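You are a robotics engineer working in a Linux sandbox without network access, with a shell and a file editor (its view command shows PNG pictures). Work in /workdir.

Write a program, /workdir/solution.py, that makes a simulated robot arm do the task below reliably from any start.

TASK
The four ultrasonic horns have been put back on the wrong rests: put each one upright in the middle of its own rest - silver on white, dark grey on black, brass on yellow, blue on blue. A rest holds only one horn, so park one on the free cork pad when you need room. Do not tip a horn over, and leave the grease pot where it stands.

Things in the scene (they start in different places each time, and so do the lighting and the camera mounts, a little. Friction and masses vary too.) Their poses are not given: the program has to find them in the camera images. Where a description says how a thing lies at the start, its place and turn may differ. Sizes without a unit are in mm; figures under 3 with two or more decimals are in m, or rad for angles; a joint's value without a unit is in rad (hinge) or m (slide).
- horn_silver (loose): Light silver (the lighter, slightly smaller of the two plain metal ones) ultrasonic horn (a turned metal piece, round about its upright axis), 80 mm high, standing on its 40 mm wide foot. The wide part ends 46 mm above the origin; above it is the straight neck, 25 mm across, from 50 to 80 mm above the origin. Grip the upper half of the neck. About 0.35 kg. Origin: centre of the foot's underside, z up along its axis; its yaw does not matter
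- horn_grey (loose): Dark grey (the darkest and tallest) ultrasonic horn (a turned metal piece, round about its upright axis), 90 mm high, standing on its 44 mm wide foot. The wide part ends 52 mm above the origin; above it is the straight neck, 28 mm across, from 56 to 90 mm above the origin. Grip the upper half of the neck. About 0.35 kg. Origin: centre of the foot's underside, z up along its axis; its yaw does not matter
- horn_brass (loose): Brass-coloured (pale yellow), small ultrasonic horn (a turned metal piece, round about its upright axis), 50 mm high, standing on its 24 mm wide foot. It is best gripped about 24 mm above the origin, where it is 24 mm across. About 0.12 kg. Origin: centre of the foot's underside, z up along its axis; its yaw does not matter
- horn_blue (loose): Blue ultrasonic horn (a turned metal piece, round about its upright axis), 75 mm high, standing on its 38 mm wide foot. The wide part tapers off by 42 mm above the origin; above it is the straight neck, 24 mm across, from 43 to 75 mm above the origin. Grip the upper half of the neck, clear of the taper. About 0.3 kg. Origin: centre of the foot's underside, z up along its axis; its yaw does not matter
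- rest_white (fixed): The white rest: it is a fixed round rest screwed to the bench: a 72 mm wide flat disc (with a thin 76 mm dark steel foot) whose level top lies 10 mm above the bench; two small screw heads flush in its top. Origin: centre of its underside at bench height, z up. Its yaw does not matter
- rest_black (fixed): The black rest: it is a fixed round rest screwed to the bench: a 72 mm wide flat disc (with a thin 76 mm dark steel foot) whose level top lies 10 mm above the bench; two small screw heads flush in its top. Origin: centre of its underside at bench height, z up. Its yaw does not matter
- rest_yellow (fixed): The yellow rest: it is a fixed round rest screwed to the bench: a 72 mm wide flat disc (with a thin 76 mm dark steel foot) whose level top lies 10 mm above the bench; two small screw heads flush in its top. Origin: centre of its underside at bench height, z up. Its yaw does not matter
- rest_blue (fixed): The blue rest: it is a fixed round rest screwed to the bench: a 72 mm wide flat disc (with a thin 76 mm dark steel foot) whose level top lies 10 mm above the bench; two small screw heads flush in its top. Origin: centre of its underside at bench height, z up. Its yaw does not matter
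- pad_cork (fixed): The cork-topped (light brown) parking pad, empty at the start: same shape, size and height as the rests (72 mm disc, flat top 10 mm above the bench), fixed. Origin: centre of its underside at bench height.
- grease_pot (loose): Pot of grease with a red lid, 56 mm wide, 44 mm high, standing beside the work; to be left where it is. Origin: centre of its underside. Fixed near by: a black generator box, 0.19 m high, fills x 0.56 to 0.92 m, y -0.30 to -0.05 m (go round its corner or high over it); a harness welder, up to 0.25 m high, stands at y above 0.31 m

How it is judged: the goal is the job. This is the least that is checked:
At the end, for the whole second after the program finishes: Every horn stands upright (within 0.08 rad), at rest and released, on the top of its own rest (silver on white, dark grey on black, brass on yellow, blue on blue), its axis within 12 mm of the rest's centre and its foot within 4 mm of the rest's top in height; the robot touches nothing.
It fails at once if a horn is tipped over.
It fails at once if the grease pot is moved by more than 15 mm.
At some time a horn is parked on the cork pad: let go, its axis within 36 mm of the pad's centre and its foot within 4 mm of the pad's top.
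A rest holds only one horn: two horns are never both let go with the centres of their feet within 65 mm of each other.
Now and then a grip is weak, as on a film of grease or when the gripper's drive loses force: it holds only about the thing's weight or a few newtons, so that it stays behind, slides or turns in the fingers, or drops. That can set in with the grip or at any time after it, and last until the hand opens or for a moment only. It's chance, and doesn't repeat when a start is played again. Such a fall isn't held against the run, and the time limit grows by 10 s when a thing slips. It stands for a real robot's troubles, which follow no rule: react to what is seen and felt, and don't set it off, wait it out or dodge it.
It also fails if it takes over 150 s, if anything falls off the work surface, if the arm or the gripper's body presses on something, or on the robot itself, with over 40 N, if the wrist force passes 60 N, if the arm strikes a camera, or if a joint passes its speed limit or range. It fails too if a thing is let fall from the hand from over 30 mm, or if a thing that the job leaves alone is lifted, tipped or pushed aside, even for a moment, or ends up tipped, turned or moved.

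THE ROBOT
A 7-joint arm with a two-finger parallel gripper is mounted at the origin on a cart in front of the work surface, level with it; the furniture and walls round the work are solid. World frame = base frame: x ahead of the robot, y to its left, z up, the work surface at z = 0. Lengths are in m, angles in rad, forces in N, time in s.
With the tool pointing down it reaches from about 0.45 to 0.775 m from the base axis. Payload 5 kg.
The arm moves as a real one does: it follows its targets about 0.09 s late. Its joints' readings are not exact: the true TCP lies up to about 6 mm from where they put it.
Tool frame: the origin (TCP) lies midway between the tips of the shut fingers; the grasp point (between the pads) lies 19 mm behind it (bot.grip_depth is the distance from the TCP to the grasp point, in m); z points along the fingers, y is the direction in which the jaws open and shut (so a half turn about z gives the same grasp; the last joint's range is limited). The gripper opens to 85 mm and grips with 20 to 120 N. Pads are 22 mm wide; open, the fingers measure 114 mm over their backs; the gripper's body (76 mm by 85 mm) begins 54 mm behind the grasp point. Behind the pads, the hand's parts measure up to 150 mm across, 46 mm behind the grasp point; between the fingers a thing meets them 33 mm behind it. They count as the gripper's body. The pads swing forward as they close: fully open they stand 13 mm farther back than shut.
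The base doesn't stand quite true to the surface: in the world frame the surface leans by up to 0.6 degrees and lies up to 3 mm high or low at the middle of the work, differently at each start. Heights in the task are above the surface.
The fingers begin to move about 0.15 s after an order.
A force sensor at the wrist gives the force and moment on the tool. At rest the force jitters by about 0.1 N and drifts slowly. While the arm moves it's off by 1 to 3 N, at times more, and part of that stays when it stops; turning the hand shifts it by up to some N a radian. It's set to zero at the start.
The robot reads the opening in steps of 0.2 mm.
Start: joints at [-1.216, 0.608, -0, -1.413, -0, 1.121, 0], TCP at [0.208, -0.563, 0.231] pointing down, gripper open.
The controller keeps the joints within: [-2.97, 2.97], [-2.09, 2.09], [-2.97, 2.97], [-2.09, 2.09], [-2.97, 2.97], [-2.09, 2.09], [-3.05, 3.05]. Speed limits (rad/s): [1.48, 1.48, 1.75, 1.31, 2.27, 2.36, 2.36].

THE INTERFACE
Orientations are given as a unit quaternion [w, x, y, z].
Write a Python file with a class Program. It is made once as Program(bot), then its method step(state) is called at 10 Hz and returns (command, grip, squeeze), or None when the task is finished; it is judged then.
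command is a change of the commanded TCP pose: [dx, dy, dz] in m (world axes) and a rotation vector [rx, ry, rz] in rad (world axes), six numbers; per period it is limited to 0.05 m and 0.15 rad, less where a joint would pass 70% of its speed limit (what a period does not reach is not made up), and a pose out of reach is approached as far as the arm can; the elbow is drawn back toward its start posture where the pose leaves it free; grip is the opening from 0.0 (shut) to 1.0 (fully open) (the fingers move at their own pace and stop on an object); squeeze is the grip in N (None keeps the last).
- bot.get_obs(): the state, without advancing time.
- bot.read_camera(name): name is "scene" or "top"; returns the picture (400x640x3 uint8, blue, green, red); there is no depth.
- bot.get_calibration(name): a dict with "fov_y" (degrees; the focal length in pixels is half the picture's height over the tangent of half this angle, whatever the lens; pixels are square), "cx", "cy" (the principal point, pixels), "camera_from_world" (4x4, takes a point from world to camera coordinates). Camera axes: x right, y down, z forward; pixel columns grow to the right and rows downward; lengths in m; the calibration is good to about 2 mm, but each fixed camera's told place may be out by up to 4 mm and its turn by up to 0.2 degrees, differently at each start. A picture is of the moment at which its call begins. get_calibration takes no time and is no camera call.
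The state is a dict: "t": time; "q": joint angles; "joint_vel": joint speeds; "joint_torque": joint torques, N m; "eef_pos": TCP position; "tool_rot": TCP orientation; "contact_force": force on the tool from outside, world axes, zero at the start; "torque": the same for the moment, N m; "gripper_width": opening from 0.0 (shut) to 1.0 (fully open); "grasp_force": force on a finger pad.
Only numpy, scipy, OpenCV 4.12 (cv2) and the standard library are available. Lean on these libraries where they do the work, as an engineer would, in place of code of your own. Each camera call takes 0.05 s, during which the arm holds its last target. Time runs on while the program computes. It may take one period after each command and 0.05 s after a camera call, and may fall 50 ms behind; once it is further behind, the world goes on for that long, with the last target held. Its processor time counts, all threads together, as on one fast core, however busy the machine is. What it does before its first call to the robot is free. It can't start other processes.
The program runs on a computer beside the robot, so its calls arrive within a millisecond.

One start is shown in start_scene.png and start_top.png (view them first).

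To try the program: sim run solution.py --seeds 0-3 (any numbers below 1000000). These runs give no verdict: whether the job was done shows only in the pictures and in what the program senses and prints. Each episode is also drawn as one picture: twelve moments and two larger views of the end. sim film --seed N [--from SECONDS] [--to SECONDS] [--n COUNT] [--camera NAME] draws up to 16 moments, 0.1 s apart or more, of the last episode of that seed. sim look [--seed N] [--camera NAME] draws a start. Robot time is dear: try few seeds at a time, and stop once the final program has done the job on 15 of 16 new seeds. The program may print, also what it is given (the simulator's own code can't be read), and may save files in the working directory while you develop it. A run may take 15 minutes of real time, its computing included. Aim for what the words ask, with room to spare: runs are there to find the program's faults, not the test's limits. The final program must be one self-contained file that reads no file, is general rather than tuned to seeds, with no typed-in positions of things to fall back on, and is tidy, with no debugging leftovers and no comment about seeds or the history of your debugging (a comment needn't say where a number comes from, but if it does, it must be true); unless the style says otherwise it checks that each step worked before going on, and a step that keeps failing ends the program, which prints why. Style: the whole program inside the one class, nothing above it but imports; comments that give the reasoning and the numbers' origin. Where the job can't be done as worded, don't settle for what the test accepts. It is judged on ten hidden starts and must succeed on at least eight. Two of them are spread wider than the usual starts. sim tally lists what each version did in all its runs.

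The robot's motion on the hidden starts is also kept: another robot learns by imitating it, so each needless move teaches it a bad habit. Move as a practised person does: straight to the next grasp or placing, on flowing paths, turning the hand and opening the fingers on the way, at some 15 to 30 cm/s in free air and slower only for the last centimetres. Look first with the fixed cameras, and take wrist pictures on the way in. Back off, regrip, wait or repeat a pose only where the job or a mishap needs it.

View /workdir/start_scene.png

View /workdir/start_top.png

```bash
cd /workdir; ls -la; sim --help; sim run --help; sim look --help; sim film --help; nproc; python3 -V
```

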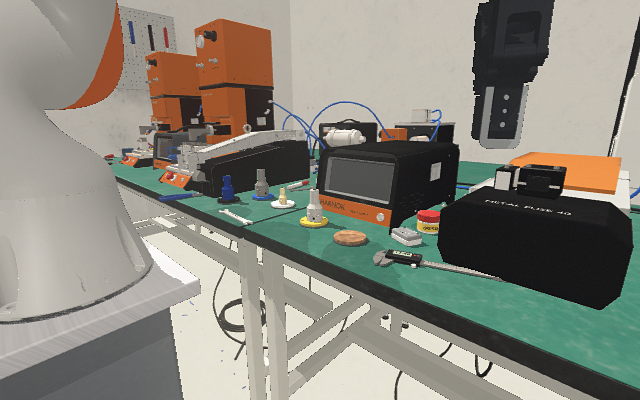

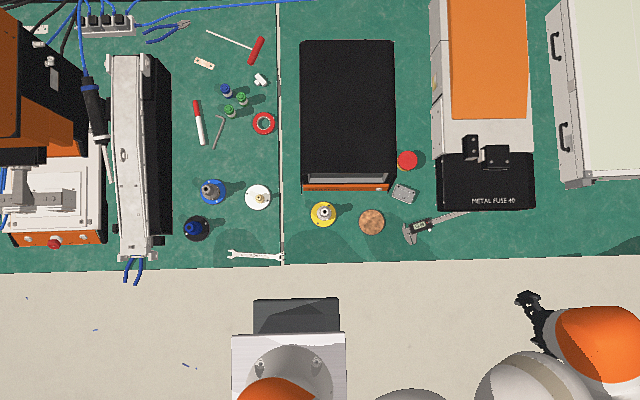

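```text
total 808
drwxr-xr-x  3 agent agent   4096 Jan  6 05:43 .
drwxr-xr-x 23 root  root    4096 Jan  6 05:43 ..
drwxr-xr-x  2 agent agent   4096 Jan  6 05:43 pics
-rw-r--r--  1 agent agent 361145 Jan  1  1970 start_scene.png
-rw-r--r--  1 agent agent 447325 Jan  1  1970 start_top.png
usage: sim [-h] {run,look,film,tally} ...

positional arguments:
  {run,look,film,tally}

options:
  -h, --help            show this help message and exit
usage: sim run [-h] [--seeds SEEDS] [--film] program

positional arguments:
  program

options:
  -h, --help     show this help message and exit
  --seeds SEEDS
  --film
usage: sim look [-h] [--seed SEED] [--camera CAMERA]

options:
  -h, --help       show this help message and exit
  --seed SEED
  --camera CAMERA
usage: sim film [-h] [--seed SEED] [--from START] [--to STOP] [--n N]
                [--camera CAMERA]

options:
  -h, --help       show this help message and exit
  --seed SEED
  --from START
  --to STOP
  --n N
  --camera CAMERA
4
Python 3.13.15
```

```bash
cd /workdir; mkdir -p data; cat > grab.py <<'E'
import numpy as np, pickle, time, os
class Program:
    def __init__(s,bot):
        s.bot=bot
        d={n:(bot.read_camera(n),bot.get_calibration(n)) for n in('top','scene')}
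        d['top2']=bot.read_camera('top')
        d['obs']=bot.get_obs(); d['gd']=bot.grip_depth
        print(d['obs'],d['top'][1],d['scene'][1],bot.grip_depth)
        i=len(os.listdir('data'))
        pickle.dump(d,open(f'data/s{i:03d}.pkl','wb'))
    def step(s,st): return None
E
time sim run grab.py --seeds 0-1; ls data pics; sim look --seed 2; sim tally
```

```text
seed 0: ran (1.45 s)
  peaks (forces smoothed over 0.04 s; joint_speed as a share of its limit): {'wrist_N': 0.03, 'joint_speed': 0.0}
  printed:
    {'t': 0.15, 'q': array([-1.21600119e+00,  6.07799996e-01,  2.05185324e-06, -1.41319815e+00,
           -1.12039729e-06,  1.12060343e+00,  2.66629335e-06]), 'joint_vel': array([-2.65175147e-03,  5.45206303e-04,  1.00212901e-03, -8.45668334e-05,
            3.12499334e-03,  3.94052534e-03, -1.44377141e-03]), 'joint_torque': array([-9.03300375e-02, -5.83306288e+01, -5.50578215e-01,  2.39319772e+01,
           -6.52341027e-01, -1.48437843e-02, -1.08173338e-02]), 'eef_pos': array([ 0.2084354 , -0.56261853,  0.23132176]), 'tool_rot': array([-2.61577634e-06,  8.20791631e-01, -5.71227712e-01, -3.61594977e-06]), 'contact_force': array([-0.04108822,  0.11418393, -0.05547902]), 'torque': array([ 0.00295868, -0.01253699, -0.00440385]), 'grasp_force': 0.0, 'gripper_width': 1.0009953161592504} {'fov_y': 45.31330281658254, 'cx': 319.6233428144621, 'cy': 197.41684761239733, 'camera_from_world': array([[ 0.00410122, -0.99998454, -0.00375574, -0.06375907],
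           [-0.99699567, -0.00379839, -0.07736405,  0.53825498],
           [ 0.07734859,  0.00406175, -0.99699584,  1.31694634],
           [ 0.        ,  0.        ,  0.        ,  1.        ]])} {'fov_y': 66.00023879510613, 'cx': 317.3892858755542, 'cy': 198.50597945600097, 'camera_from_world': array([[ 0.68287154, -0.72973402, -0.03427422, -0.41629974],
           [-0.20587219, -0.14721242, -0.96744258,  0.13331356],
           [ 0.70093017,  0.66769511, -0.25075911,  0.54743992],
           [ 0.        ,  0.        ,  0.        ,  1.        ]])} 0.0187
seed 1: ran (1.45 s)
  peaks (forces smoothed over 0.04 s; joint_speed as a share of its limit): {'wrist_N': 0.03, 'joint_speed': 0.0}
  printed:
    {'t': 0.15, 'q': array([-1.21600023e+00,  6.07800369e-01, -3.24900177e-07, -1.41319770e+00,
           -4.09531004e-06,  1.12059961e+00,  9.49978091e-08]), 'joint_vel': array([-0.00067762, -0.00195978, -0.00204657,  0.00246153, -0.00191476,
            0.00201145,  0.00154932]), 'joint_torque': array([ 4.79990722e-01, -5.84269483e+01, -2.69979382e-01,  2.38783973e+01,
           -6.19669505e-01, -6.67736728e-03, -1.66923905e-03]), 'eef_pos': array([ 0.20843439, -0.56262031,  0.2313217 ]), 'tool_rot': array([ 1.54387305e-07,  8.20792453e-01, -5.71226530e-01, -3.16805115e-06]), 'contact_force': array([ 0.10669403, -0.00922703,  0.03378085]), 'torque': array([-0.00566885,  0.00666914, -0.01372032]), 'grasp_force': 0.0, 'gripper_width': 1.0009953161592504} {'fov_y': 45.31330281658254, 'cx': 319.6233428144621, 'cy': 197.41684761239733, 'camera_from_world': array([[-0.01930781, -0.99978483,  0.00758275, -0.07179321],
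           [-0.99882251,  0.01895051, -0.04465947,  0.5092827 ],
           [ 0.04450616, -0.0084361 , -0.99897349,  1.32736611],
           [ 0.        ,  0.        ,  0.        ,  1.        ]])} {'fov_y': 66.00023879510613, 'cx': 317.3892858755542, 'cy': 198.50597945600097, 'camera_from_world': array([[ 0.68174754, -0.7315375 , -0.00855493, -0.42165964],
           [-0.20013382, -0.1752392 , -0.96396975,  0.13114167],
           [ 0.70368086,  0.65889613, -0.26587428,  0.52338047],
           [ 0.        ,  0.        ,  0.        ,  1.        ]])} 0.0187
2 run
data:
s000.pkl
s001.pkl

pics:
picture: /workdir/pics/look_1.png
version 1, grab.py: 2 runs, on seeds 0-1; peak wrist force 0 N, highest fall 0 mm, largest shift of a thing to be left alone 0 mm
The program as it stands hasn't run.

real	0m8.498s
user	0m0.038s
sys	0m0.004s
```

View /workdir/pics/look_1.png

```bash
cd /workdir; sed -i '/print/d' grab.py; sim run grab.py --seeds 2-15 | grep -c ran; ls data; python3 -c "
import cv2,scipy,numpy;print(cv2.__version__,scipy.__version__,numpy.__version__)
import matplotlib"
cat > mont.py <<'E'
import pickle,glob,cv2,numpy as np
D=[pickle.load(open(f,'rb')) for f in sorted(glob.glob('data/*.pkl'))]
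for k in (0,1):
  T=[cv2.resize(d['top'][0][140:280,150:450],None,fx=2.6,fy=2.6,interpolation=cv2.INTER_CUBIC) for d in D[8*k:8*k+8]]
  cv2.imwrite(f'pics/mt{k}.png',np.vstack([np.hstack(T[i:i+2]) for i in range(0,8,2)]))
  T=[cv2.resize(d['scene'][0][150:270,180:460],None,fx=2.8,fy=2.8,interpolation=cv2.INTER_CUBIC) for d in D[8*k:8*k+8]]
  cv2.imwrite(f'pics/ms{k}.png',np.vstack([np.hstack(T[i:i+2]) for i in range(0,8,2)]))
E
python3 mont.py
```

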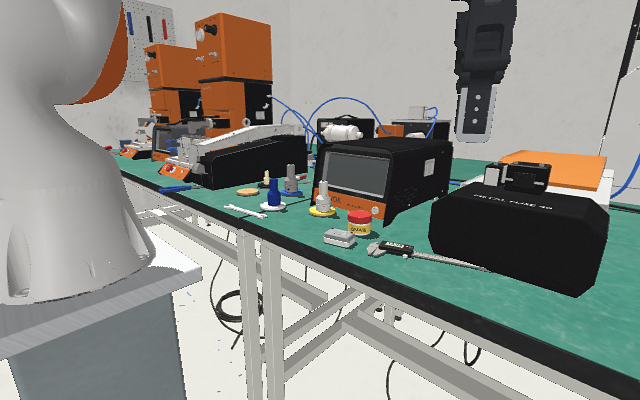

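```text
14
s000.pkl
s001.pkl
s002.pkl
s003.pkl
s004.pkl
s005.pkl
s006.pkl
s007.pkl
s008.pkl
s009.pkl
s010.pkl
s011.pkl
s012.pkl
s013.pkl
s014.pkl
s015.pkl
4.12.0 1.16.1 2.3.5
Traceback (most recent call last):
  File "<string>", line 3, in <module>
    import matplotlib
ModuleNotFoundError: No module named 'matplotlib'
```

View /workdir/pics/mt0.png

View /workdir/pics/mt1.png

View /workdir/pics/ms0.png

View /workdir/pics/ms1.png

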